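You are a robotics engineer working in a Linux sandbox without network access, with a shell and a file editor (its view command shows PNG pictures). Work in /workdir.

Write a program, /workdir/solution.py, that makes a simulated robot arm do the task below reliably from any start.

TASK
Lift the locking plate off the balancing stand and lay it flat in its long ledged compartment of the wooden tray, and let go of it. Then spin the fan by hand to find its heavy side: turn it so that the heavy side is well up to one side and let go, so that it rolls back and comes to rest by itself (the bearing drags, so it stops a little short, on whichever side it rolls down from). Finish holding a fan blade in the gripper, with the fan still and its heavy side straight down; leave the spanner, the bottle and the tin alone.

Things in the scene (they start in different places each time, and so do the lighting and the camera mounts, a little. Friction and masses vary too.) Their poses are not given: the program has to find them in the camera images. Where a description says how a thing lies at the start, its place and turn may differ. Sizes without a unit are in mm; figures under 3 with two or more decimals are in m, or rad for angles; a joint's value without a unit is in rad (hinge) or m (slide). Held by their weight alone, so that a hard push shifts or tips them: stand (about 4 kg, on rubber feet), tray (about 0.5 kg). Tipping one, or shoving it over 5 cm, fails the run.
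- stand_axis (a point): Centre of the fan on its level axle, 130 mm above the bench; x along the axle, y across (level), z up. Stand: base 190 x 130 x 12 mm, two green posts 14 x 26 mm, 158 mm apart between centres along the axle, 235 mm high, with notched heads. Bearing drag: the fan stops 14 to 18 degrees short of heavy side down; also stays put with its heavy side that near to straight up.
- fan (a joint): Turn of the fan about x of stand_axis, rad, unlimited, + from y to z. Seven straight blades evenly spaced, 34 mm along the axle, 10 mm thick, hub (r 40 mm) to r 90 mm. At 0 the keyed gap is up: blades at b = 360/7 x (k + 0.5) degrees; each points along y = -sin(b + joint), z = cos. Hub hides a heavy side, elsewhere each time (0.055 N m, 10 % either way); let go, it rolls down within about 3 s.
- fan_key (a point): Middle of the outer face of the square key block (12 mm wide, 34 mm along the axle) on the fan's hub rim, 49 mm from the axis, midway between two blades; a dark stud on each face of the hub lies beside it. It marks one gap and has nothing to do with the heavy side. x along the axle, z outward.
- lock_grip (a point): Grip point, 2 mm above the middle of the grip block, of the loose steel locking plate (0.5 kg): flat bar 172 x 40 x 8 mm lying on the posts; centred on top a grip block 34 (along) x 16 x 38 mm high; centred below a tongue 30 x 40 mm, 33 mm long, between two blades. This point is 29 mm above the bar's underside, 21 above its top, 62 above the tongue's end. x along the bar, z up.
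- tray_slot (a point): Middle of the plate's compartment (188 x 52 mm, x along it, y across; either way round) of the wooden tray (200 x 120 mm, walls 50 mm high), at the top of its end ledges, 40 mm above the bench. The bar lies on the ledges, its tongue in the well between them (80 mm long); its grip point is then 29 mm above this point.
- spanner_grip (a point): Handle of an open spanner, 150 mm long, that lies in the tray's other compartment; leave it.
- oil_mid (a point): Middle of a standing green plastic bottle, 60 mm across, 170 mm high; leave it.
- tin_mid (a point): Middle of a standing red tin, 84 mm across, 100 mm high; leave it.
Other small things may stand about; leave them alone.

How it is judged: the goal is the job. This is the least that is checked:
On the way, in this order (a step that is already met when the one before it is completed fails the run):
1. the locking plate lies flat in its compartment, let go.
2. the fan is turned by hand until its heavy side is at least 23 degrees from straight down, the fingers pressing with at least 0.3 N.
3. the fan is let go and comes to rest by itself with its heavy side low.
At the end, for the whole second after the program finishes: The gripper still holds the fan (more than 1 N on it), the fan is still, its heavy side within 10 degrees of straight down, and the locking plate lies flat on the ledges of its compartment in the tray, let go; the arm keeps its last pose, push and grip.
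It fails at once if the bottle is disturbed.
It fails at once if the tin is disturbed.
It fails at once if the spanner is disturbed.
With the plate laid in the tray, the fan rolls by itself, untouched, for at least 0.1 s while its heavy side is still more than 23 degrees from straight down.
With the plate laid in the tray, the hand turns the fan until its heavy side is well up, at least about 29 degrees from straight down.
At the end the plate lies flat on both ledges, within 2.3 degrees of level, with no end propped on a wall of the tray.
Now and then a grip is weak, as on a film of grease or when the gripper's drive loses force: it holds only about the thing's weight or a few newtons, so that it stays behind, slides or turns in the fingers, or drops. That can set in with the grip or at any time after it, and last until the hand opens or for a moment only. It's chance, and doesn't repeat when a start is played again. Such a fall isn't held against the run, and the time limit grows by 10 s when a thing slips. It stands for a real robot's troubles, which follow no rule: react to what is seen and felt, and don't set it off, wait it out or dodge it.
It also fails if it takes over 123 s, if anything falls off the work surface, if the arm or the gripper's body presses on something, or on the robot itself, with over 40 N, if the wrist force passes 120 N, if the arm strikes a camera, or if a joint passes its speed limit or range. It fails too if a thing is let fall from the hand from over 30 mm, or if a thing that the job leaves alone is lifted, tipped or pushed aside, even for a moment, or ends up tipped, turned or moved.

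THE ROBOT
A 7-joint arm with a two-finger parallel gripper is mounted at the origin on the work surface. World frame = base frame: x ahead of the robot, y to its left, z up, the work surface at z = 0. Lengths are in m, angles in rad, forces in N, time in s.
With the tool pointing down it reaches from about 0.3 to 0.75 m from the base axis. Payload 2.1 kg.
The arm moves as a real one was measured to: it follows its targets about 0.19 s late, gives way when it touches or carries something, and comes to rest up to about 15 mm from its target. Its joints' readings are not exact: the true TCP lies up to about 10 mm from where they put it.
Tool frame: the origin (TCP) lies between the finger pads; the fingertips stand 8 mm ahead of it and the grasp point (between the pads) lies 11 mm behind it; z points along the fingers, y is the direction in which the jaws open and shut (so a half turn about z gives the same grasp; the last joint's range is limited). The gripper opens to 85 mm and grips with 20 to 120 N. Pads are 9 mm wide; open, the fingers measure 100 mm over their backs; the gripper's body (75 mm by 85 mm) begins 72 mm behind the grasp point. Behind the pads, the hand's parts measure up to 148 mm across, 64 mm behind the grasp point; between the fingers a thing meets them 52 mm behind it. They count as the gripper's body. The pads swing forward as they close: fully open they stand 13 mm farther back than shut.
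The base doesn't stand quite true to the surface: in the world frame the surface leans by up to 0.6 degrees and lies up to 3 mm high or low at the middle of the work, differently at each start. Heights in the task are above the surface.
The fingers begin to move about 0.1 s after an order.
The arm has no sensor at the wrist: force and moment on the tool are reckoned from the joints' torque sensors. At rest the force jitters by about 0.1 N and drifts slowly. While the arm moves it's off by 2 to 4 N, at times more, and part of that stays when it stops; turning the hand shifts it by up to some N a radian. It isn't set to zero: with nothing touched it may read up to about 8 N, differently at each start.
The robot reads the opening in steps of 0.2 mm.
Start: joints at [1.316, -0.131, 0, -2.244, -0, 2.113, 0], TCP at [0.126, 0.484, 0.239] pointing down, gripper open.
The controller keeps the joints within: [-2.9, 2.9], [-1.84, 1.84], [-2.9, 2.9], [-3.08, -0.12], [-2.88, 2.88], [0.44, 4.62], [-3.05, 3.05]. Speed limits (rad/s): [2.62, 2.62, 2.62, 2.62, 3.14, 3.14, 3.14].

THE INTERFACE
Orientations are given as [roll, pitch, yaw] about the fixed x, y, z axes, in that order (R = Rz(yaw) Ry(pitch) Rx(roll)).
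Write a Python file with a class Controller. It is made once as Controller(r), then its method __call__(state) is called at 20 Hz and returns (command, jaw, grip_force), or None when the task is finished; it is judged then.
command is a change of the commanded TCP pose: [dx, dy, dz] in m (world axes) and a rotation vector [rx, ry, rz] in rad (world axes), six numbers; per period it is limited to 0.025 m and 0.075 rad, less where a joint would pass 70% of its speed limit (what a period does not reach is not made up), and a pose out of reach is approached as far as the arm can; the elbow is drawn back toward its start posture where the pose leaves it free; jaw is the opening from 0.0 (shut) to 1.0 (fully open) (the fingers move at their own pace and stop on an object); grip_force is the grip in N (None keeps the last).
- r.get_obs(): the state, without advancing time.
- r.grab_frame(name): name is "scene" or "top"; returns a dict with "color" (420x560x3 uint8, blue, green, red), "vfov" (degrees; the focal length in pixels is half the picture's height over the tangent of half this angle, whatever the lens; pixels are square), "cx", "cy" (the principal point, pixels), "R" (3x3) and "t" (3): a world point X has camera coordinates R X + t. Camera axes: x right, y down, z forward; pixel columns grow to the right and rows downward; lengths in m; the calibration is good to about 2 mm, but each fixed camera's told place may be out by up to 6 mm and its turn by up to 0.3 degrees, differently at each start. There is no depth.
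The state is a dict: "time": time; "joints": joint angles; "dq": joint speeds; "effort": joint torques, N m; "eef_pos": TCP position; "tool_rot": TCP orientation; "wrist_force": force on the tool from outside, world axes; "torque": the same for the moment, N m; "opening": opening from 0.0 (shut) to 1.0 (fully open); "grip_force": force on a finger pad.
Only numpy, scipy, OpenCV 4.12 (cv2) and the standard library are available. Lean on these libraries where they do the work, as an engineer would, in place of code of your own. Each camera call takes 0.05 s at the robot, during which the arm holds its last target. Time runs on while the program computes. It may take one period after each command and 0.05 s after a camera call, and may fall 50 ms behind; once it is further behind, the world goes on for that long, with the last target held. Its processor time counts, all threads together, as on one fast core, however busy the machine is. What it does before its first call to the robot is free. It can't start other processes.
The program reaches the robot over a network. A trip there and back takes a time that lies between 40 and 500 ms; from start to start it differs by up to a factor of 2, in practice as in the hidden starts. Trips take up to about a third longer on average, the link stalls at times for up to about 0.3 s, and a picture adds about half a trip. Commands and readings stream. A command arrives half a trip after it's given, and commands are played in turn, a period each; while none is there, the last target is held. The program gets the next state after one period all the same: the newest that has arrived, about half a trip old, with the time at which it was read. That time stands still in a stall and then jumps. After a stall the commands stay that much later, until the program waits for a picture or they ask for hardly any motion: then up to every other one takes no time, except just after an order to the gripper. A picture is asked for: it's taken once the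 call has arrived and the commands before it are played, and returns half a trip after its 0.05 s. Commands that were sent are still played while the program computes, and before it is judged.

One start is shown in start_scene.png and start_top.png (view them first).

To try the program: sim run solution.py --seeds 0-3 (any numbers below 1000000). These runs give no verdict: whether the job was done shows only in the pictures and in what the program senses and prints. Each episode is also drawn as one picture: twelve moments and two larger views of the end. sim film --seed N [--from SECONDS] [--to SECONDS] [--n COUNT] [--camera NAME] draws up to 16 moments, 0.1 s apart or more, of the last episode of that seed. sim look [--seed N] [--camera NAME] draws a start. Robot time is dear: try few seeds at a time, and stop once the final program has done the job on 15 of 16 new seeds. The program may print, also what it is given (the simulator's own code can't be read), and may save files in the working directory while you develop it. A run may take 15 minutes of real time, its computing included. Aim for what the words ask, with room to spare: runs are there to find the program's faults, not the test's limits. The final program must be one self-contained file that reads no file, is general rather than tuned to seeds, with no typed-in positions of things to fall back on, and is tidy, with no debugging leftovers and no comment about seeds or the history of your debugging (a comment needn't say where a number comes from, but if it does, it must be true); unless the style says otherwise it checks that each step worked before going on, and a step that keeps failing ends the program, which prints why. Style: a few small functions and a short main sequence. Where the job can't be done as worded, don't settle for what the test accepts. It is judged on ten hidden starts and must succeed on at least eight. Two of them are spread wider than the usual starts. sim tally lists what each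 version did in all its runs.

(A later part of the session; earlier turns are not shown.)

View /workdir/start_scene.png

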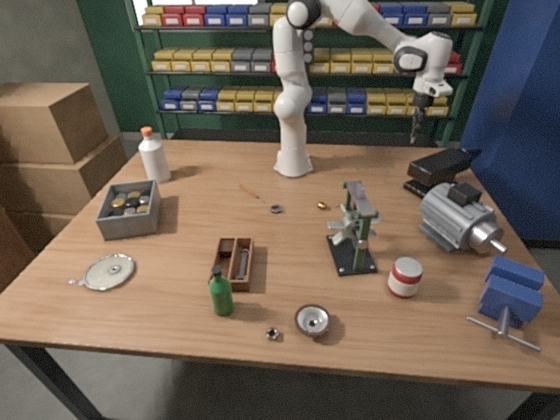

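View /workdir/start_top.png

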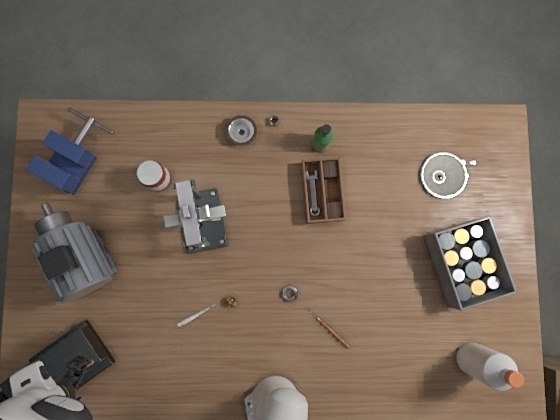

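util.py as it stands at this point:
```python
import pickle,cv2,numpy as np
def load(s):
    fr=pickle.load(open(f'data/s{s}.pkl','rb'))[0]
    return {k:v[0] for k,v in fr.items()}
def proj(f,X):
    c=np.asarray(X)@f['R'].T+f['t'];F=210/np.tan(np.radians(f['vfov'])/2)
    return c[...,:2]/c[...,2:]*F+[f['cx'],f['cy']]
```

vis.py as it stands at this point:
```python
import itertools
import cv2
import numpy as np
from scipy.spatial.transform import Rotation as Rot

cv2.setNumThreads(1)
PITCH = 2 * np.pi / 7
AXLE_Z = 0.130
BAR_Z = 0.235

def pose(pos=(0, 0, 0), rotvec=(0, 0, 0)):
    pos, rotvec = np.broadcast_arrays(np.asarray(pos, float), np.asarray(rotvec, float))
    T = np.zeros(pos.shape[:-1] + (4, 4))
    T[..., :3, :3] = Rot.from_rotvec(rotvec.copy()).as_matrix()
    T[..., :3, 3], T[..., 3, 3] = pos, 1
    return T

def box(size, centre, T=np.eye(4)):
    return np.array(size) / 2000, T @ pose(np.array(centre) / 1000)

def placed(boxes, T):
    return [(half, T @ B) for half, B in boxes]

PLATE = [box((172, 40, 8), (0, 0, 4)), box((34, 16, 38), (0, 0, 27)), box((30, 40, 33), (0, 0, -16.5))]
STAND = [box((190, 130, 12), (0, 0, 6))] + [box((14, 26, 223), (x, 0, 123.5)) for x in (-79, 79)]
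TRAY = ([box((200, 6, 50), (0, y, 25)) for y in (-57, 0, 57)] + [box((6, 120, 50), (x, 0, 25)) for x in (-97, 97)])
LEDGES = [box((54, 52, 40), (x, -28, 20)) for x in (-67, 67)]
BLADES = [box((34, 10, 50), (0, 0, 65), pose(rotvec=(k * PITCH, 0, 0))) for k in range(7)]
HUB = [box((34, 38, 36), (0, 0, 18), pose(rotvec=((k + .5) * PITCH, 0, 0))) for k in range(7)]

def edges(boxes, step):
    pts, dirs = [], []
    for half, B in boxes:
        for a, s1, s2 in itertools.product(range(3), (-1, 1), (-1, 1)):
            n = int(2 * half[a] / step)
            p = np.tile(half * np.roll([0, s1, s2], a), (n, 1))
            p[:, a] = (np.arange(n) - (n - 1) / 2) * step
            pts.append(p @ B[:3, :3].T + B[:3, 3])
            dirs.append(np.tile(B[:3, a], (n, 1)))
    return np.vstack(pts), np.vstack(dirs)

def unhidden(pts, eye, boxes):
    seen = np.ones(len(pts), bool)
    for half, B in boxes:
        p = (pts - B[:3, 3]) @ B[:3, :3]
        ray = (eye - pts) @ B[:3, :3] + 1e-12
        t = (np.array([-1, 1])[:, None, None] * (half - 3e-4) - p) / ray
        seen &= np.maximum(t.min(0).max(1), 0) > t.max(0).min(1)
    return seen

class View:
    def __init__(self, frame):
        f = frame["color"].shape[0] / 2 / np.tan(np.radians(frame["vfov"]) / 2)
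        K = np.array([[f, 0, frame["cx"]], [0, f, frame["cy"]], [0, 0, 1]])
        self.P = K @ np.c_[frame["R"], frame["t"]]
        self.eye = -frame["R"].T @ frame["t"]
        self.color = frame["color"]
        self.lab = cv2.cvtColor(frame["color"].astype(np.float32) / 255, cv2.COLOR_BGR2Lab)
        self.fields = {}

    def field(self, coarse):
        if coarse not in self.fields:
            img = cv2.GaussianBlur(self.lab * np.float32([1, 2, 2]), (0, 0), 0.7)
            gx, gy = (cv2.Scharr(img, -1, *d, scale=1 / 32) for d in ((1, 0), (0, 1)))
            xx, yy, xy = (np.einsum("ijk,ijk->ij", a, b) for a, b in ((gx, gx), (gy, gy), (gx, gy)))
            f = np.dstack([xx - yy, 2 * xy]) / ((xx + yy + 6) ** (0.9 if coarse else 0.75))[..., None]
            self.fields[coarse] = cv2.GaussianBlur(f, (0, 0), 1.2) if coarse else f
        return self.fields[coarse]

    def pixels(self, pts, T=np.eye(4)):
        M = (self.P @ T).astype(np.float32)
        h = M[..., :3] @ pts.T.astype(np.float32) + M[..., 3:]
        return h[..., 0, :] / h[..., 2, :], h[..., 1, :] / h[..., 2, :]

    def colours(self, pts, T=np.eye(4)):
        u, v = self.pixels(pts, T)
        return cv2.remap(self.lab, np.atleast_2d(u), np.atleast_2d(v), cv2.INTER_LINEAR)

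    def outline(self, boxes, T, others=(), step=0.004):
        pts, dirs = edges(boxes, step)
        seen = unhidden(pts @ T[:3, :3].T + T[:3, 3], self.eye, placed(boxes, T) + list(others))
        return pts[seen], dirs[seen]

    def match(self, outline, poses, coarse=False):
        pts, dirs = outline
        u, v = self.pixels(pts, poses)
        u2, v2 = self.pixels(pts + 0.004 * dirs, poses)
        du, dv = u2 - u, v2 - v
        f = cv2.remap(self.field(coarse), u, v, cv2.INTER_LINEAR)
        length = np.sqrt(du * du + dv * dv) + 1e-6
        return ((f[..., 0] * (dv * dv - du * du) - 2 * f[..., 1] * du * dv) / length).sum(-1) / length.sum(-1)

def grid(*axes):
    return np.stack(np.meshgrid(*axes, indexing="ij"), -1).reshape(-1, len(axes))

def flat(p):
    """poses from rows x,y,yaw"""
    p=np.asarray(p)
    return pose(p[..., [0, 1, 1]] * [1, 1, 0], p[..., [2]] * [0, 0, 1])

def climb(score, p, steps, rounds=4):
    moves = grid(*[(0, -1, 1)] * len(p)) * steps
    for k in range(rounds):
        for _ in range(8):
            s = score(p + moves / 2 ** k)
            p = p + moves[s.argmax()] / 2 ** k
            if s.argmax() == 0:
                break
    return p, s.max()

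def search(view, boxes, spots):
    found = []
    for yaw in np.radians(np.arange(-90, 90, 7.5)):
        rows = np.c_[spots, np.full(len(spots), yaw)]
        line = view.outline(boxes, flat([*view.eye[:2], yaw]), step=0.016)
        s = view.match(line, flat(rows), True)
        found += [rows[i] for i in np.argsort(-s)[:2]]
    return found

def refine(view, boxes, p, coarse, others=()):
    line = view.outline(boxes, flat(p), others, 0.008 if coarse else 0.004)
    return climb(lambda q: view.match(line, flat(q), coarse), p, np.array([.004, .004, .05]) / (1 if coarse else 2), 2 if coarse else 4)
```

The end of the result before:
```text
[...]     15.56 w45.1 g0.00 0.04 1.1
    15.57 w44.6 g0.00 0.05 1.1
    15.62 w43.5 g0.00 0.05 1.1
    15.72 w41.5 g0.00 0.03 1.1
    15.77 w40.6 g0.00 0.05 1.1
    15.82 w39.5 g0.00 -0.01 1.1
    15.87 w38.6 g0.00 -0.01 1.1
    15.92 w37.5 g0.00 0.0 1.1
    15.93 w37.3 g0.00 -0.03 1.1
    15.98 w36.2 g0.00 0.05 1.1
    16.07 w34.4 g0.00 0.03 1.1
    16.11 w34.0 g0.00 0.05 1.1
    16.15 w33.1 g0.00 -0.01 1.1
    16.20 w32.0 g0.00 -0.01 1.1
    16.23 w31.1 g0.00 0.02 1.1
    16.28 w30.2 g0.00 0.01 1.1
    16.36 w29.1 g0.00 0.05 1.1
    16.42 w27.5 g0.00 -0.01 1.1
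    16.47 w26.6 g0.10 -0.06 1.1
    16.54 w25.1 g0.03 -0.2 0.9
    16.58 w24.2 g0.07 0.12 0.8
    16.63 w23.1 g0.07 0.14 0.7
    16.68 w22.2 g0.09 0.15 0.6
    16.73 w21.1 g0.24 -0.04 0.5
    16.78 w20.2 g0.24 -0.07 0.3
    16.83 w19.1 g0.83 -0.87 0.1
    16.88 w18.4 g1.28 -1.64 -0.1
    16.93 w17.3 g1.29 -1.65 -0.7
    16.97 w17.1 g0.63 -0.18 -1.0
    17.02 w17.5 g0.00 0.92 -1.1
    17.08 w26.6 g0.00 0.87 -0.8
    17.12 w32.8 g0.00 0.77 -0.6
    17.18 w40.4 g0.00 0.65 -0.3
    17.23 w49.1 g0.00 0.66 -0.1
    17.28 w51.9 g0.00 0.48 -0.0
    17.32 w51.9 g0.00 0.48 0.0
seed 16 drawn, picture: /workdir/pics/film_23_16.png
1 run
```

```bash
cd /workdir; cat > solution.py <<'E'
"""Move the locking plate from the balancing stand to its tray, then find the fan's heavy side and hold it down.

Things are found by fitting the edges of box models to the pictures. Feeling for the plate's grip block ties both
cameras to the arm's own readings. Poses are 4x4 matrices; the robot's steps are generators that yield commands.
"""
import itertools

import cv2
import numpy as np
from scipy.spatial.transform import Rotation

cv2.setNumThreads(1)

PITCH = 2 * np.pi / 7            # from blade to blade
DRAG = np.radians(16)            # the fan stops this far short of heavy side down
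AXLE_Z, POST_Z, LEDGE_Z, BAR = 0.130, 0.235, 0.040, 0.008
SLOT_Y = 0.028                   # from the tray's middle to a compartment's
TIP, FULL_WIDTH, PERIOD = 0.008, 0.085, 0.05
TRAVEL_Z = 0.32                  # at this TCP height a held plate clears the stand
BLADE_R = 0.076                  # from the axle to the TCP when a blade is held
CAMERAS = ("top", "scene")


class Failed(Exception):
    """A step did not work, and trying again would not help."""


# ---------------------------------------------------------------- geometry and models

def pose(pos=(0, 0, 0), rotvec=(0, 0, 0)):
    """One pose, or a stack of them if rows are given."""
    pos, rotvec = np.broadcast_arrays(np.asarray(pos, float), np.asarray(rotvec, float))
    T = np.zeros(pos.shape[:-1] + (4, 4))
    T[..., :3, :3] = Rotation.from_rotvec(rotvec.copy()).as_matrix()
    T[..., :3, 3], T[..., 3, 3] = pos, 1
    return T


def on_bench(rows):
    """Poses from rows of x, y, yaw."""
    rows = np.asarray(rows, float)
    return pose(rows * (1, 1, 0), rows * (0, 0, 1))


def difference(A, B):
    """The shift and rotation vector, in world axes, that take pose B to pose A."""
    return np.r_[A[:3, 3] - B[:3, 3], Rotation.from_matrix(A[:3, :3] @ B[:3, :3].T).as_rotvec()]


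def nudged(T, change):
    """T after a shift and rotation vector in world axes, or after each of several."""
    change = np.asarray(change, float)
    out = pose(rotvec=change[..., 3:]) @ T
    out[..., :3, 3] = T[:3, 3] + change[..., :3]
    return out


def raised(T, height):
    return pose((0, 0, height)) @ T


def wrap(angle):
    """The like angle of the seven-fold fan that is nearest to zero."""
    return (angle + PITCH / 2) % PITCH - PITCH / 2


def grid(*axes):
    return np.stack(np.meshgrid(*axes, indexing="ij"), -1).reshape(-1, len(axes))


def box(size_mm, centre_mm, roll=0.0):
    return np.array(size_mm) / 2000, pose(rotvec=(roll, 0, 0)) @ pose(np.array(centre_mm) / 1000)


def placed(boxes, T):
    return [(half, T @ B) for half, B in boxes]


DOWN = pose(rotvec=(np.pi, 0, 0))
GRASP = pose((0, 0, BAR + TIP + 0.003)) @ DOWN      # the TCP in the plate's frame, whose origin is under the bar
PLATE = [box((172, 40, 8), (0, 0, 4)), box((34, 16, 38), (0, 0, 27)), box((30, 40, 33), (0, 0, -16.5))]
STAND = [box((190, 130, 12), (0, 0, 6))] + [box((14, 26, 223), (x, 0, 123.5)) for x in (-79, 79)]
LOCKED_STAND = STAND + placed(PLATE, pose((0, 0, POST_Z)))
TRAY = [box((200, 6, 50), (0, y, 25)) for y in (-57, 0, 57)] + [box((6, 120, 50), (x, 0, 25)) for x in (-97, 97)]
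BLADES = [box((34, 10, 52), (0, 0, 64), k * PITCH) for k in range(7)]
HUB = [box((34, 38, 40), (0, 0, 20), (k + 0.5) * PITCH) for k in range(7)]
HAND = [box((14, 32, 40), (0, 0, -12)), box((36, 80, 40), (0, 0, -52)), box((75, 110, 120), (0, 0, -132))]


# ---------------------------------------------------------------- vision

def edge_points(boxes, step):
    """Points along all edges of the boxes, and the edges' directions."""
    points, directions = [], []
    for (half, B), axis, s1, s2 in itertools.product(boxes, range(3), (-1, 1), (-1, 1)):
        n = int(2 * half[axis] / step)
        p = np.tile(half * np.roll((0, s1, s2), axis), (n, 1))
        p[:, axis] = (np.arange(n) - (n - 1) / 2) * step
        points.append(p @ B[:3, :3].T + B[:3, 3])
        directions.append(np.tile(B[:3, axis], (n, 1)))
    return np.vstack(points), np.vstack(directions)


def in_sight(points, eye, boxes):
    """Which of the points no box hides from the eye."""
    seen = np.ones(len(points), bool)
    for half, B in boxes:
        start, ray = (points - B[:3, 3]) @ B[:3, :3], (eye - points) @ B[:3, :3] + 1e-12
        a, b = (half - 3e-4 - start) / ray, (3e-4 - half - start) / ray
        seen &= np.maximum(np.minimum(a, b).max(1), 0) > np.maximum(a, b).min(1)
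    return seen


class View:
    """One picture. `shift` is where this camera sees a thing less where the arm finds it."""

    def __init__(self, frame, shift=(0, 0, 0)):
        f = frame["color"].shape[0] / 2 / np.tan(np.radians(frame["vfov"]) / 2)
        K = np.array([[f, 0, frame["cx"]], [0, f, frame["cy"]], [0, 0, 1]])
        self.P = K @ np.c_[frame["R"], frame["t"]] @ pose(shift)
        self.eye = -frame["R"].T @ frame["t"] - shift
        self.lab = cv2.cvtColor(frame["color"].astype(np.float32) / 255, cv2.COLOR_BGR2Lab)
        smooth = cv2.GaussianBlur(self.lab * np.float32((1, 2, 2)), (0, 0), 0.7)
        gx, gy = cv2.Scharr(smooth, -1, 1, 0, scale=1 / 32), cv2.Scharr(smooth, -1, 0, 1, scale=1 / 32)
        xx, yy, xy = (np.einsum("ijk,ijk->ij", a, b) for a, b in ((gx, gx), (gy, gy), (gx, gy)))
        # Edge direction as a doubled angle, with its strength compressed so that glare counts for little more.
        doubled, energy = np.dstack([xx - yy, 2 * xy]), (xx + yy + 6)[..., None]
        self.fine, self.coarse = doubled / energy ** 0.75, cv2.GaussianBlur(doubled / energy ** 0.9, (0, 0), 1.2)

    def pixels(self, points, poses):
        M = (self.P @ poses).astype(np.float32)
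        h = M[..., :3] @ points.T.astype(np.float32) + M[..., 3:]
        return h[..., 0, :] / h[..., 2, :], h[..., 1, :] / h[..., 2, :]

    def colour(self, points, poses):
        """Mean lightness and mean colourfulness over the points, for each pose."""
        lab = cv2.remap(self.lab, *self.pixels(points, poses), cv2.INTER_LINEAR)
        return lab[..., 0].mean(1), np.hypot(lab[..., 1], lab[..., 2]).mean(1)

    def outline(self, boxes, T, others=(), step=0.004):
        """The edges of the model at pose T that neither it nor the other boxes hide."""
        points, directions = edge_points(boxes, step)
        seen = in_sight(points @ T[:3, :3].T + T[:3, 3], self.eye, placed(boxes, T) + list(others))
        return points[seen], directions[seen]

    def match(self, outline, poses, coarse=False):
        """How well the picture's edges run along the outline, for each pose."""
        points, directions = outline
        if not len(points):
            return np.zeros(len(poses))
        u, v = self.pixels(points, poses)
        du, dv = np.subtract(self.pixels(points + 0.004 * directions, poses), (u, v))
        field = cv2.remap(self.coarse if coarse else self.fine, u, v, cv2.INTER_LINEAR)
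        length = np.hypot(du, dv) + 1e-6
        along = field[..., 0] * (dv * dv - du * du) - 2 * field[..., 1] * du * dv
        return (along / length).sum(1) / length.sum(1)


def fit(views, boxes, T, steps, others=(), coarse=False):
    """Hill-climb from pose T along the rows of `steps` (shift and rotation vector); returns pose and match."""
    outlines = [view.outline(boxes, T, others, 0.008 if coarse else 0.004) for view in views]
    moves = grid(*[(0, -1, 1)] * len(steps))
    moves = moves[np.abs(moves).sum(1) <= 3] @ steps
    for scale in (1, 0.5) if coarse else (0.5, 0.25, 0.1):
        for _ in range(8):
            poses = nudged(T, scale * moves)
            scores = np.mean([view.match(line, poses, coarse) for view, line in zip(views, outlines)], 0)
            T = poses[scores.argmax()]
            if scores.argmax() == 0:
                break
    return T, scores.max()


FREE = np.diag([0.004, 0.004, 0.004, 0.1, 0.05, 0.05])
FLAT = FREE[[0, 1, 5]]
SPOTS = on_bench(grid(np.arange(0.25, 0.82, 0.008), np.arange(-0.5, 0.5, 0.008), [0]))


def candidates(view, boxes, spots, attitude=np.eye(4)):
    """The few poses, over all spots and a half turn of yaw, at which the model matches best."""
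    found = []
    for yaw in np.radians(np.arange(-90, 90, 7.5)):
        turned = on_bench((0, 0, yaw)) @ attitude
        outline = view.outline(boxes, on_bench((*view.eye[:2], 0)) @ turned, step=0.016)
        scores = view.match(outline, spots @ turned, coarse=True)
        found += [(scores[i], spots[i] @ turned) for i in np.argsort(-scores)[:2]]
    return [T for _, T in sorted(found, key=lambda f: -f[0])[:12]]


def find_upright(views, boxes, spots, name):
    """Where each camera sees a thing that stands on the bench: {camera: pose}."""
    top, scene = views["top"], views["scene"]
    slack = grid(np.arange(-0.024, 0.025, 0.004), np.arange(-0.016, 0.017, 0.004), *[[0]] * 4)
    trials = []
    for T in candidates(top, boxes, spots) if len(spots) else ():
        T, score = fit([top], boxes, T, FLAT, coarse=True)
        near = nudged(T, slack)
        scores = scene.match(scene.outline(boxes, T, step=0.008), near, coarse=True)
        trials.append((score + scores.max(), T, near[scores.argmax()]))
    score, *poses = max(trials, key=lambda t: t[0], default=(0,))
    if score < 0.8:
        raise Failed(f"the {name} is not to be seen")
    return {cam: fit([views[cam]], boxes, T, FLAT)[0] for cam, T in zip(CAMERAS, poses)}


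def bench_colour(view):
    return np.median(view.colour(np.zeros((1, 3)), SPOTS), 1)


def grey_spots(view, height):
    """The spots above which something grey is seen at this height."""
    patch = grid((-0.01, 0, 0.01), (-0.01, 0, 0.01), [height])
    return SPOTS[view.colour(patch, SPOTS)[1] < 0.5 * bench_colour(view)[1]]


def find_slot(views):
    """The tray as each camera sees it, and the plate's seat in the tray's frame: across from the grey spanner."""
    top = views["top"]
    dark = top.colour(grid((-0.03, 0, 0.03), (-0.03, 0, 0.03), [0.03]), SPOTS)[0] < 0.95 * bench_colour(top)[0]
    tray = find_upright(views, TRAY, SPOTS[dark], "tray")
    sides = pose([(0, -SLOT_Y, 0), (0, SLOT_Y, 0)])
    strips = pose(grid([0], np.arange(-0.012, 0.013, 0.003), [0.012]))
    line = grid(np.arange(-0.035, 0.036, 0.005), [0], [0])
    tints = []
    for side in sides:
        light, colour = top.colour(line, tray["top"] @ side @ strips)
        tints.append(np.min(colour / (light + 16)))
    return tray, raised(sides[np.argmax(tints)], LEDGE_Z)


def agreed(seen):
    """One pose from the two cameras' own; the top camera has the better view of the bench."""
    return pose(0.35 * (seen["scene"] - seen["top"])[:3, 3]) @ seen["top"]


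def shifts(seen, T):
    """Camera shifts under which a thing seen at these poses lies at T."""
    return {cam: (seen[cam] - T)[:3, 3] for cam in seen}


def held_plate(view, hand):
    """The pose of the plate in the hand, from a view across the hand's axis; the view's depth is left as it is."""
    expected = hand @ np.linalg.inv(GRASP)
    ray = expected[:3, 3] - view.eye
    across = np.cross(ray, (0, 0, 1))
    sideways = np.array([a / np.linalg.norm(a) for a in (across, np.cross(across, ray))])
    steps = np.block([[0.004 * sideways, np.zeros((2, 3))], [np.zeros(3), 0.05 * hand[:3, 1]]])
    others = placed(HAND, hand)
    poses = nudged(expected, grid(np.arange(-3, 3.1, 0.5), np.arange(-5, 5.1, 0.5), np.arange(-4, 4.1)) @ steps)
    best = poses[view.match(view.outline(PLATE, expected, others), poses).argmax()]
    return fit([view], PLATE, best, steps, others)


def fan_angle(view, stand, hand):
    """The angle of the blade nearest to straight up, and how well the blades match there."""
    axle = raised(stand, AXLE_Z)
    fixed = placed(STAND, stand) + placed(HAND, hand)

    def best(around, offsets):
        T = axle @ pose(rotvec=(around, 0, 0))
        outline = view.outline(BLADES, T, fixed + placed(HUB, T))
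        scores = view.match(outline, T @ pose(rotvec=np.outer(offsets, (1, 0, 0))))
        return scores.max(), around + offsets[scores.argmax()]

    score, angle = max(best(a, np.linspace(-0.5, 0.5, 13) * PITCH / 10) for a in np.arange(10) * PITCH / 10)
    return wrap(angle), score


# ---------------------------------------------------------------- the arm

class Arm:
    """Motion for a soft arm that answers late: `trim` is what must be added to a goal for the arm to rest on it."""

    def __init__(self, robot):
        self.robot, self.sent, self.trim = robot, None, np.zeros(6)
        self.jaw, self.grip = FULL_WIDTH, 20.0

    def sense(self, state):
        self.pose = pose(state["eef_pos"], Rotation.from_euler("xyz", state["tool_rot"]).as_rotvec())
        self.time, self.force, self.pad = state["time"], np.array(state["wrist_force"]), state["grip_force"]
        self.width, self.moving = state["opening"] * FULL_WIDTH, np.abs(state["dq"]).max() > 0.012
        if self.sent is None:
            self.sent = self.goal = self.pose

    def look(self, camera, shift=None):
        return View(self.robot.grab_frame(camera), shift[camera] if shift else np.zeros(3))

    def command(self, goal):
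        self.goal, target = goal, nudged(goal, self.trim)
        change, self.sent = difference(target, self.sent), target
        return change, self.jaw / FULL_WIDTH, self.grip

    def follow(self, path, seconds):
        """Run smoothly along path(u), u from 0 to 1."""
        for u in np.linspace(0, np.pi, max(2, int(seconds / PERIOD)) + 1)[1:]:
            yield self.command(path((1 - np.cos(u)) / 2))

    def move(self, goal, speed=0.22):
        start = self.goal
        change = difference(goal, start)
        seconds = max(np.linalg.norm(change[:3]) / speed, np.linalg.norm(change[3:]) / 0.8) + 0.25
        yield from self.follow(lambda u: nudged(start, u * change), seconds)

    def wait(self, seconds):
        end = self.time + seconds
        while self.time < end:
            yield self.command(self.goal)

    def rest(self):
        """Wait until the last command has taken effect and the arm has stopped."""
        yield from self.wait(0.7)
        end = self.time + 0.8
        while self.moving and self.time < end:
            yield self.command(self.goal)

    def settle(self, tolerance, tries=4):
        """Trim until the arm rests on its goal, as nearly as the joints' friction lets it."""
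        yield from self.rest()
        for _ in range(tries):
            error = difference(self.goal, self.pose)
            if np.linalg.norm(error * (1, 1, 0.7, 0.04, 0.04, 0.06)) < tolerance:
                return
            self.trim = np.clip(self.trim + 0.8 * error, -TRIM_LIMIT, TRIM_LIMIT)
            yield from self.rest()

    def reach(self, goal, tolerance, speed=0.22):
        yield from self.move(goal, speed)
        yield from self.settle(tolerance)

    def set_jaw(self, width, grip=20.0):
        self.jaw, self.grip = width, grip
        yield from self.wait(0.75)

    def holds(self, thickness):
        return abs(self.width - thickness) < 0.004 and self.pad > 10

    def feel_offset(self, thickness):
        """Close slowly until a pad touches a block this thick, then open again.

        Returns where the block's middle was in the world at the first touch, and where the pad left it.
        """
        opening, axis, touches = self.jaw, self.pose[:3, 1], []
        idle = self.force
        while self.jaw > thickness - 0.012 and not touches:
            self.jaw -= 0.001
            yield self.command(self.goal)
            if self.pad > 0.15:
                touches.append((self.width, self.pose[:3, 3], self.force))
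            else:
                idle = 0.7 * idle + 0.3 * self.force
        self.jaw, end = opening, self.time + 0.6
        while self.time < end:
            yield self.command(self.goal)
            if self.pad > 0.15:
                touches.append((self.width, self.pose[:3, 3], self.force))
        if not touches:
            raise Failed("the fingers did not find the plate's grip block")
        side = np.sign(sum((force - idle) @ axis for _, _, force in touches))
        first, deepest = touches[0], min(touches, key=lambda t: t[0])
        return [at + side * axis * max(width - thickness, 0) / 2 for width, at, _ in (first, deepest)]


TRIM_LIMIT = np.array([0.025, 0.025, 0.03, 0.06, 0.06, 0.06])


# ---------------------------------------------------------------- the plate

def feel_for_plate(arm, stand):
    """Touch the bar's top and the grip block's end and side; returns the stand's and the plate's true poses."""
    plate, wide, quarter = raised(stand, POST_Z), 0.070, pose(rotvec=(0, 0, np.pi / 2))
    on_bar = BAR + TIP - 0.013 * (wide / FULL_WIDTH) ** 2.5        # the pads swing back as they open
    arm.jaw = wide
    yield from arm.move(raised(arm.goal, TRAVEL_Z - arm.goal[2, 3]))
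    yield from arm.reach(plate @ pose((0, 0, on_bar + 0.06)) @ quarter @ DOWN, 0.005, speed=0.28)
    yield from arm.move(raised(arm.goal, -0.082), speed=0.07)
    yield from arm.rest()
    rise = arm.pose[2, 3] - on_bar - plate[2, 3]
    if not -0.018 < rise < 0.02:
        raise Failed("the fingertips did not come down on the plate's bar")
    plate = raised(plate, rise)
    yield from arm.move(plate @ pose((0, 0, on_bar + 0.026)) @ quarter @ DOWN)
    yield from arm.rest()
    along = yield from arm.feel_offset(0.034)
    first, left = (plate @ pose(((at - plate[:3, 3]) @ plate[:3, 0], 0, 0)) for at in along)
    yield from arm.move(left @ pose((0, 0, on_bar + 0.026)) @ DOWN)
    arm.jaw = 0.054
    yield from arm.rest()
    across = yield from arm.feel_offset(0.016)
    first, left = (T @ pose((0, (at - T[:3, 3]) @ T[:3, 1], 0)) for T, at in zip((first, left), across))
    return raised(first, -POST_Z), left


def pick(arm, plate):
    """Grip the plate by its block and lift it to travel height; returns whether it came along."""
    arm.jaw = 0.036
    yield from arm.reach(plate @ GRASP, 0.003, speed=0.08)
    yield from arm.set_jaw(0, 100.0)
    if not arm.holds(0.016):
        return False
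    yield from arm.move(raised(arm.goal, TRAVEL_Z - arm.goal[2, 3]), speed=0.1)
    yield from arm.wait(0.4)
    return arm.holds(0.016)


def lay_down(arm, seat, shift):
    """Line the held plate up with its seat by sight and lower it; returns whether it went down into the slot."""
    hover = raised(seat, 0.06)
    yield from arm.move(raised(seat @ GRASP, TRAVEL_Z - (seat @ GRASP)[2, 3]))
    yield from arm.reach(hover @ GRASP, 0.005)
    if not arm.holds(0.016):
        return False
    plate, score = held_plate(arm.look("scene", shift), arm.pose)
    grasp = np.linalg.inv(plate) @ arm.pose
    print("held", (difference(plate, arm.pose @ np.linalg.inv(GRASP)) * [1e3, 1e3, 1e3, 57, 57, 57]).round(1), score)
    yield from arm.reach(hover @ grasp, 0.002)
    yield from arm.reach(raised(seat, 0.022) @ grasp, 0.002, speed=0.06)
    yield from arm.move(raised(seat, -0.018) @ grasp, speed=0.05)
    yield from arm.rest()
    print("down", (difference(arm.pose, seat @ grasp) * [1e3, 1e3, 1e3, 57, 57, 57]).round(1), arm.force)
    return (arm.pose @ np.linalg.inv(grasp))[2, 3] - seat[2, 3] < 0.02


def let_go(arm):
    yield from arm.set_jaw(0.034)
    yield from arm.move(raised(arm.goal, 0.08), speed=0.12)
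    yield from arm.move(raised(arm.goal, TRAVEL_Z - arm.goal[2, 3]))


# ---------------------------------------------------------------- the fan

class Fan:
    """Angles are blades' angles from straight up, positive toward the side where the arm has the better reach."""
    FAR_TILT = np.radians(20)       # toward the other side the hand tilts no further than this
    LIFTED = np.radians(47)         # a blade is let go here

    def __init__(self, arm, stand, shift):
        self.arm, self.stand, self.shift = arm, stand, shift
        distance = np.hypot(*stand[:2, 3])
        self.side = np.sign(stand[:3, 1] @ stand[:3, 3]) * (1 if distance > 0.55 else -1) or 1
        self.lean = np.interp(distance, (0.55, 0.68), (0, 0.33))

    def hand(self, angle, back=0.0):
        """The hand on a blade at this angle, or `back` clear of it along its tilt."""
        tilt = max(angle, -self.FAR_TILT)
        return (self.stand @ pose((0, 0, AXLE_Z), (self.side * angle, 0, 0))
                @ pose((0, 0, BLADE_R), (self.side * (tilt - angle), 0, 0))
                @ pose((0, 0, back), (0, -self.lean, 0)) @ DOWN)

    def angle(self):
        angle, score = fan_angle(self.arm.look("scene", self.shift), self.stand, self.arm.pose)
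        print("  fan", round(self.arm.time, 1), np.degrees(self.side * angle).round(1), round(score, 2))
        return self.side * angle

    def at_rest(self):
        """Watch until the fan has stopped; returns its angle."""
        last = self.angle()
        for _ in range(8):
            yield from self.arm.wait(0.6)
            now = self.angle()
            if abs(wrap(now - last)) < np.radians(1):
                return now
            last = now
        raise Failed("the fan does not come to rest")

    def turn(self, start, end):
        yield from self.arm.follow(lambda u: self.hand(start + u * (end - start)), abs(end - start) / 0.6 + 0.3)

    def take(self, angle):
        """Grip the blade at this angle, first drawing it up if the hand cannot tilt so far; returns where it is."""
        self.arm.jaw = 0.05
        yield from self.arm.reach(self.hand(angle, 0.055), 0.005)
        yield from self.arm.move(self.hand(angle), speed=0.08)
        yield from self.arm.wait(0.2)
        upright = max(angle, -self.FAR_TILT)
        yield from self.turn(angle, upright)
        yield from self.arm.set_jaw(0)
        return upright if self.arm.holds(0.010) else None

    def release(self, angle):
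        self.arm.jaw = 0.024
        yield from self.arm.wait(0.2)
        yield from self.arm.move(self.hand(angle, 0.065), speed=0.15)

    def spin(self, rest):
        """Turn the fan well up from its angle of rest and let it roll back; returns whether the blade stayed held."""
        start = (rest + 0.05) % -PITCH - 0.05
        held = yield from self.take(start)
        if held is not None:
            yield from self.turn(held, self.LIFTED)
            yield from self.arm.wait(0.6)
        turned = held is not None and abs(self.arm.width - 0.010) < 0.004
        yield from self.release(self.LIFTED if held is not None else max(start, -self.FAR_TILT))
        yield from self.arm.move(self.hand(0, 0.075))
        yield from self.arm.wait(1.0)
        return turned


def find_heavy_side(fan):
    """Spin until two rolls in a row end alike; returns that angle of rest, DRAG past heavy side down.

    One roll is not enough: a fan that began with its heavy side up rolls on over and stops on the other side.
    """
    rest, last = (yield from fan.at_rest()), None
    for _ in range(4):
        turned = yield from fan.spin(rest)
        rest = yield from fan.at_rest()
        if turned and last is not None and abs(wrap(rest - last)) < np.radians(5):
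            return rest
        last = rest if turned else None
    raise Failed("the fan does not roll back to the same place twice")


def hold_heavy_side_down(fan, rest):
    arm = fan.arm
    goal = (rest - DRAG + fan.FAR_TILT) % PITCH - fan.FAR_TILT
    for _ in range(3):
        aim = yield from fan.take(goal + wrap(rest - goal))
        for _ in range(4 if aim is not None else 0):
            error = wrap(rest - goal)
            yield from fan.turn(aim, aim - error)
            aim -= error
            yield from arm.settle(0.003, tries=2)
            rest = fan.angle()
            if abs(wrap(rest - goal)) < np.radians(2.5):
                yield from arm.wait(1.0)
                if arm.holds(0.010):
                    return
                break
        yield from fan.release(goal)
        rest = yield from fan.at_rest()
    raise Failed("could not hold the fan with its heavy side down")


# ---------------------------------------------------------------- the job

def job(arm):
    views = {cam: arm.look(cam) for cam in CAMERAS}
    seen_stand = find_upright(views, LOCKED_STAND, grey_spots(views["top"], POST_Z + BAR), "stand")
    seen_tray, slot = find_slot(views)
    stand, plate = yield from feel_for_plate(arm, agreed(seen_stand))
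    print("stand", stand[:3, 3].round(3), ((stand - agreed(seen_stand))[:3, 3] * 1e3).round(1), ((plate - stand)[:3, 3] * 1e3).round(1), arm.time)
    tray = pose((stand - agreed(seen_stand))[:3, 3]) @ agreed(seen_tray)
    fan = Fan(arm, stand, shifts(seen_stand, stand))
    if not (yield from pick(arm, plate)):
        raise Failed("pick")
    if not (yield from lay_down(arm, tray @ slot, shifts(seen_tray, tray))):
        raise Failed("lay")
    yield from let_go(arm)
    yield from arm.move(fan.hand(0, 0.1))
    vs = [arm.look(cam, shifts(seen_tray, tray)) for cam in CAMERAS]
    P, score = fit(vs, PLATE, tray @ slot, FREE, placed(TRAY, tray))
    print("laid", (difference(np.linalg.inv(tray @ slot) @ P, np.eye(4)) * [1e3, 1e3, 1e3, 57, 57, 57]).round(1), score, arm.time)
    rest = yield from find_heavy_side(fan)
    yield from hold_heavy_side_down(fan, rest)
    print("Done: the plate is in the tray and the fan is held with its heavy side down.")


class Controller:
    def __init__(self, r):
        self.arm = Arm(r)
        self.steps = job(self.arm)

    def __call__(self, state):
        self.arm.sense(state)
        try:
            return next(self.steps, None)
        except Failed as why:
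            print(f"Stopped: {why}.")
            return None
E
cat > t2.py <<'E'
from solution import *
import solution as S
from util import load
import time
for s in range(20):
    f=load(s);t0=time.process_time();v={c:View(f[c]) for c in f}
    st=find_upright(v,LOCKED_STAND,grey_spots(v['top'],.243),'stand');tr,slot=find_slot(v);t1=time.process_time()
    k=[1e3,1e3,0,0,0,57]
    a=[fan_angle(v[c],st[c],pose((0,0,-1))) for c in CAMERAS]
    print(s,st['top'][:2,3].round(3),(difference(st['scene'],st['top'])*k)[[0,1,5]].round(1),tr['top'][:2,3].round(3),(difference(tr['scene'],tr['top'])*k)[[0,1,5]].round(1),slot[1,3],round(t1-t0,2),[(round(np.degrees(x)%51.43,1).item(),round(y.item(),2)) for x,y in a],round(time.process_time()-t1,2))
E
OMP_NUM_THREADS=1 python3 t2.py
```

```text
0 [0.634 0.093] [-18.2  -2.    0.1] [ 0.593 -0.179] [-12.   1.   0.] -0.028 0.76 [(19.3, 1.62), (19.7, 0.86)] 0.07
1 [0.622 0.198] [10.4 -8.8  0.7] [ 0.56  -0.264] [17.4 -4.6  0.4] -0.028 0.63 [(30.4, 1.43), (33.4, 1.15)] 0.07
2 [0.481 0.214] [-6.   3.8 -1.1] [ 0.599 -0.176] [ 0.   9.4 -0.7] -0.028 0.61 [(30.9, 1.72), (33.0, 1.24)] 0.07
3 [ 0.499 -0.152] [25.   5.8 -0.3] [ 0.506 -0.208] [8.  8.6 1. ] -0.028 0.55 [(43.3, -0.13), (42.4, 0.24)] 0.06
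4 [ 0.502 -0.07 ] [13.4  7.  -0.1] [ 0.507 -0.118] [-5.4 -0.6  0.3] -0.028 0.6 [(47.6, -0.14), (39.9, 0.34)] 0.07
5 [0.649 0.134] [-1.2 -1.4  0.4] [ 0.491 -0.207] [ 8.6 -4.   1.9] -0.028 0.59 [(32.1, 1.45), (33.0, 1.28)] 0.07
6 [0.594 0.084] [ 1.6 -0.2  0.4] [ 0.641 -0.273] [ 5.   2.  -0.3] -0.028 0.57 [(20.6, 0.99), (18.9, 1.09)] 0.07
7 [0.696 0.165] [-6.2  5.  -0.9] [ 0.55 -0.23] [-2.8  7.  -1. ] -0.028 0.62 [(31.7, 1.39), (32.6, 1.31)] 0.07
Traceback (most recent call last):
  File "/workdir/t2.py", line 7, in <module>
    st=find_upright(v,LOCKED_STAND,grey_spots(v['top'],.243),'stand');tr,slot=find_slot(v);t1=time.process_time()
  File "/workdir/solution.py", line 202, in find_upright
    raise Failed(f"the {name} is not to be seen")
solution.Failed: the stand is not to be seen
```

```bash
cd /workdir; cat > t3.py <<'E'
from solution import *
from util import load
import pickle
res=pickle.load(open('res.pkl','rb'))
for s,p in ((3,(.51,.0,0)),(4,(.655,.2,-.03)),(8,(.488,.108,-.118))):
    f=load(s);v={c:View(f[c]) for c in f};top=v['top']
    sp=grey_spots(top,.243);print(s,len(sp),bench_colour(top),(np.hypot(*(sp[:,:2,3]-p[:2]).T)<.03).sum())
    for T in candidates(top,LOCKED_STAND,sp):
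        T,sc=fit([top],LOCKED_STAND,T,FLAT,coarse=True);print(T[:2,3].round(3),round(np.arctan2(T[1,0],T[0,0]),2),round(sc,2),end='; ')
    print()
    sp=on_bench(grid(np.arange(-.03,.03,.003)+p[0],np.arange(-.03,.03,.003)+p[1],np.arange(-.1,.1,.03)+p[2]))
    for c in v:
      for st in(.016,.008,.004):
        sc=v[c].match(v[c].outline(LOCKED_STAND,on_bench(p),step=st),sp,True);print(c,st,sp[sc.argmax()][:2,3],sc.max())
E
python3 t3.py
```

```text
3 1046 [52.71311  17.677502] 44
[ 0.498 -0.15 ] 0.02 0.74; [ 0.498 -0.15 ] 0.02 0.76; [ 0.498 -0.15 ] 0.03 0.74; [ 0.498 -0.15 ] 0.03 0.74; [ 0.498 -0.15 ] 0.04 0.76; [ 0.498 -0.15 ] 0.04 0.76; [ 0.376 -0.49 ] 0.29 0.35; [ 0.368 -0.492] 0.29 0.3; [0.46  0.466] 0.52 0.25; [0.46  0.466] 0.52 0.25; [ 0.388 -0.486] 0.29 0.29; [0.46  0.466] 0.52 0.25; 
scene 0.016 [0.507 0.018] 0.7376669
scene 0.008 [0.504 0.015] 0.6841019
scene 0.004 [0.504 0.015] 0.6611899
top 0.016 [0.495 0.012] 0.8139492
top 0.008 [0.498 0.012] 0.7772252
top 0.004 [0.495 0.012] 0.76553285
4 1056 [52.086582 17.033997] 46
[ 0.502 -0.072] 0.02 0.64; [ 0.502 -0.072] 0.02 0.65; [ 0.38  -0.484] 0.29 0.32; [ 0.502 -0.072] 0.02 0.65; [ 0.502 -0.072] 0.03 0.64; [ 0.5   -0.072] 0.02 0.65; [ 0.502 -0.072] 0.03 0.64; [ 0.38  -0.484] 0.29 0.32; [ 0.38  -0.484] 0.29 0.34; [ 0.38  -0.484] 0.29 0.34; [0.46 0.47] 0.5 0.24; [0.46 0.47] 0.5 0.24; 
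scene 0.016 [0.643 0.227] 0.1829833
scene 0.008 [0.643 0.227] 0.1688505
scene 0.004 [0.643 0.227] 0.16477603
top 0.016 [0.643 0.227] 0.28372976
top 0.008 [0.643 0.227] 0.2551405
top 0.004 [0.643 0.227] 0.2544457
8 1074 [47.60573  17.500267] 43
[ 0.406 -0.194] -0.21 0.43; [ 0.406 -0.194] -0.21 0.45; [ 0.406 -0.194] -0.23 0.43; [ 0.406 -0.194] -0.23 0.43; [ 0.404 -0.48 ] 0.31 0.44; [ 0.404 -0.48 ] 0.31 0.44; [ 0.406 -0.194] -0.22 0.48; [ 0.404 -0.48 ] 0.29 0.4; [ 0.406 -0.194] -0.22 0.44; [ 0.404 -0.48 ] 0.29 0.4; [0.462 0.468] 0.5 0.25; [ 0.402 -0.214] 0.0 0.39; 
scene 0.016 [0.497 0.111] 0.7509638
scene 0.008 [0.497 0.111] 0.69473106
scene 0.004 [0.497 0.111] 0.67864937
top 0.016 [0.485 0.108] 0.7009428
top 0.008 [0.488 0.108] 0.6481791
top 0.004 [0.488 0.108] 0.6321485
```

```bash
cd /workdir; python3 - <<'E'
t=open('solution.py').read()
a=t.index('def candidates');b=t.index('def find_upright')
t=t[:a]+'''def candidates(view, boxes, spots, attitude=np.eye(4), count=8):
    """The best few distinct poses of the model, over all spots and a half turn of yaw."""
    turns = on_bench(grid([0], [0], np.radians(np.arange(-90, 90, 6)))) @ attitude
    middle = on_bench((*view.eye[:2], 0))
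    scores = np.array([view.match(view.outline(boxes, middle @ T, step=0.016), spots @ T, True) for T in turns])
    found = []
    while len(found) < count and scores.max() > 0:
        turn, spot = np.unravel_index(scores.argmax(), scores.shape)
        found.append(spots[spot] @ turns[turn])
        scores[:, np.linalg.norm(spots[:, :2, 3] - spots[spot, :2, 3], axis=1) < 0.02] = 0
    return found


'''+t[b:]
t=t.replace('''        """Mean lightness and mean colourfulness over the points, for each pose."""
        lab = cv2.remap(self.lab, *self.pixels(points, poses), cv2.INTER_LINEAR)
        return lab[..., 0].mean(1), np.hypot(lab[..., 1], lab[..., 2]).mean(1)''','''        """Mean lightness and mean saturation over the points, for each pose."""
        light, a, b = cv2.split(cv2.remap(self.lab, *self.pixels(points, poses), cv2.INTER_LINEAR))
        return light.mean(1), (np.hypot(a, b) / (light + 16)).mean(1)''')
t=t.replace('''    tints = []
    for side in sides:
        light, colour = top.colour(line, tray["top"] @ side @ strips)
        tints.append(np.min(colour / (light + 16)))
''','''    tints = [top.colour(line, tray["top"] @ side @ strips)[1].min() for side in sides]
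''')
t=t.replace('''    if score < 0.8:''','''    print(name, np.sort([t[0] for t in trials])[::-1][:3].round(2), end=" ")
    if score < 0.8:''').replace("    return tray, raised(sides","    print(np.round(tints,2))\n    return tray, raised(sides")
open('solution.py','w').write(t)
E
OMP_NUM_THREADS=1 python3 t2.py
```

```text
stand [1.58 1.57 1.57] tray [1.66 1.65 1.65] [0.33 0.03]
0 [0.634 0.093] [-18.2  -2.    0.3] [ 0.593 -0.179] [-12.4   1.4  -0.1] -0.028 0.77 [(19.3, 1.63), (19.7, 0.86)] 0.07
stand [1.6  1.59 0.47] tray [1.66 1.66 1.66] [0.3  0.02]
1 [0.622 0.198] [10.  -8.4  0.7] [ 0.56  -0.264] [16.6 -4.2  0.6] -0.028 0.64 [(30.4, 1.46), (33.4, 1.15)] 0.07
stand [1.53 1.53 1.5 ] tray [1.63 1.62 1.62] [0.37 0.03]
2 [0.481 0.214] [-6.   3.8 -1.1] [ 0.599 -0.176] [ 0.   9.4 -0.7] -0.028 0.68 [(30.9, 1.73), (33.0, 1.23)] 0.07
stand [1.45 0.97 0.96] tray [1.58 1.58 1.58] [0.26 0.03]
3 [0.498 0.013] [6.  4.8 0.9] [ 0.506 -0.208] [8.  8.8 1. ] -0.028 0.79 [(19.3, 1.71), (18.0, 1.1)] 0.07
stand [1.49 0.86 0.53] tray [1.59 1.59 1.58] [0.31 0.05]
4 [0.646 0.25 ] [-7.4  2.4  0. ] [ 0.507 -0.119] [-5.  -0.4  0.3] -0.028 0.66 [(18.0, 1.72), (19.7, 1.09)] 0.06
stand [1.43 1.43 0.99] tray [1.59 1.58 1.58] [0.26 0.03]
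5 [0.649 0.134] [-1.2 -1.4  0.7] [ 0.491 -0.207] [ 8.2 -4.   1.9] -0.028 0.65 [(32.1, 1.46), (33.0, 1.28)] 0.07
stand [1.58 1.09 0.67] tray [1.45 1.45 1.45] [0.32 0.05]
6 [0.594 0.084] [ 1.6 -0.2  0.6] [ 0.641 -0.273] [ 5.  2. -0.] -0.028 0.62 [(20.1, 1.0), (18.9, 1.09)] 0.07
stand [1.59 1.58 1.58] tray [1.54 1.54 1.54] [0.25 0.02]
7 [0.696 0.165] [-6.2  5.  -0.9] [ 0.551 -0.23 ] [-3.   6.6 -0.9] -0.028 0.69 [(31.7, 1.39), (32.6, 1.31)] 0.08
stand [1.34 0.72 0.57] tray [1.48 1.47 1.47] [0.28 0.01]
8 [0.488 0.108] [8.  2.  0.4] [ 0.394 -0.262] [13.2  7.  -1. ] -0.028 0.7 [(21.4, 2.32), (21.0, 1.17)] 0.07
stand [1.47 0.91 0.8 ] tray [1.57 1.57 1.57] [0.31 0.03]
9 [0.5   0.026] [-2.4  3.4 -0.7] [ 0.533 -0.224] [-3.4  5.6 -0.7] -0.028 0.63 [(19.3, 1.75), (18.9, 1.34)] 0.07
stand [1.41 1.37 1.34] tray [1.48 1.48 1.48] [0.29 0.03]
10 [0.575 0.151] [-1.2  7.  -0.1] [ 0.58 -0.35] [9.  6.  0.4] -0.028 0.64 [(29.6, 1.87), (30.9, 1.07)] 0.07
stand [1.46 1.43 0.68] tray [1.62 1.61 1.61] [0.36 0.04]
11 [0.517 0.091] [ 8.6 -3.4 -0.6] [ 0.668 -0.231] [ 3.6 -1.4  1. ] -0.028 0.68 [(31.7, 2.19), (31.7, 0.83)] 0.07
stand [1.58 1.58 1.18] tray [1.69 1.69 1.68] [0.31 0.02]
12 [0.616 0.237] [ 5.2 -4.2  0.1] [ 0.497 -0.275] [ 8.6 -0.6  0. ] -0.028 0.7 [(33.4, 1.27), (31.3, 1.57)] 0.07
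stand [1.49 1.49 1.49] tray [1.37 1.37 1.37] [0.26 0.02]
13 [0.625 0.241] [-8.  -4.   0.7] [ 0.587 -0.286] [-1.  -2.   1.9] -0.028 0.62 [(19.7, 1.44), (18.4, 1.31)] 0.07
stand [1.48 1.48 0.98] tray [1.55 1.55 1.54] [0.26 0.02]
14 [0.662 0.236] [ 2.2 -2.8  0.1] [ 0.585 -0.295] [ 9.4  2.6 -0.7] -0.028 0.66 [(18.9, 1.05), (19.3, 1.42)] 0.07
stand [1.47 1.47 1.47] tray [1.53 1.53 1.53] [0.27 0.02]
15 [0.508 0.233] [ 6.2 -4.4  0.4] [ 0.624 -0.258] [11.   3.  -0.3] -0.028 0.67 [(19.7, 0.9), (20.1, 1.38)] 0.07
stand [1.55 1.55 1.13] tray [1.68 1.68 1.68] [0.34 0.03]
16 [0.473 0.188] [12.4  9.  -0.7] [ 0.553 -0.287] [12.4 15.6  0. ] -0.028 0.7 [(31.3, 1.53), (31.3, 1.59)] 0.07
stand [1.56 1.56 1.56] tray [1.34 1.33 1.33] [0.24 0.02]
17 [0.562 0.229] [ 5.4 -5.   0. ] [ 0.484 -0.225] [16.  -8.4  2.4] -0.028 0.64 [(19.3, 1.53), (19.7, 1.11)] 0.07
stand [1.5  1.5  0.83] tray [1.58 1.57 1.57] [0.29 0.01]
18 [0.685 0.206] [ 2.4 -0.6 -0. ] [ 0.588 -0.276] [ 2.4  3.4 -0.1] -0.028 0.6 [(33.9, 1.02), (31.7, 1.41)] 0.07
stand [1.44 1.42 1.4 ] tray [1.38 1.38 1.38] [0.27 0.04]
19 [0.576 0.103] [-8.6 -3.4 -1. ] [ 0.592 -0.177] [-5.  -3.  -0.7] -0.028 0.64 [(19.7, 1.76), (19.3, 0.97)] 0.07
```

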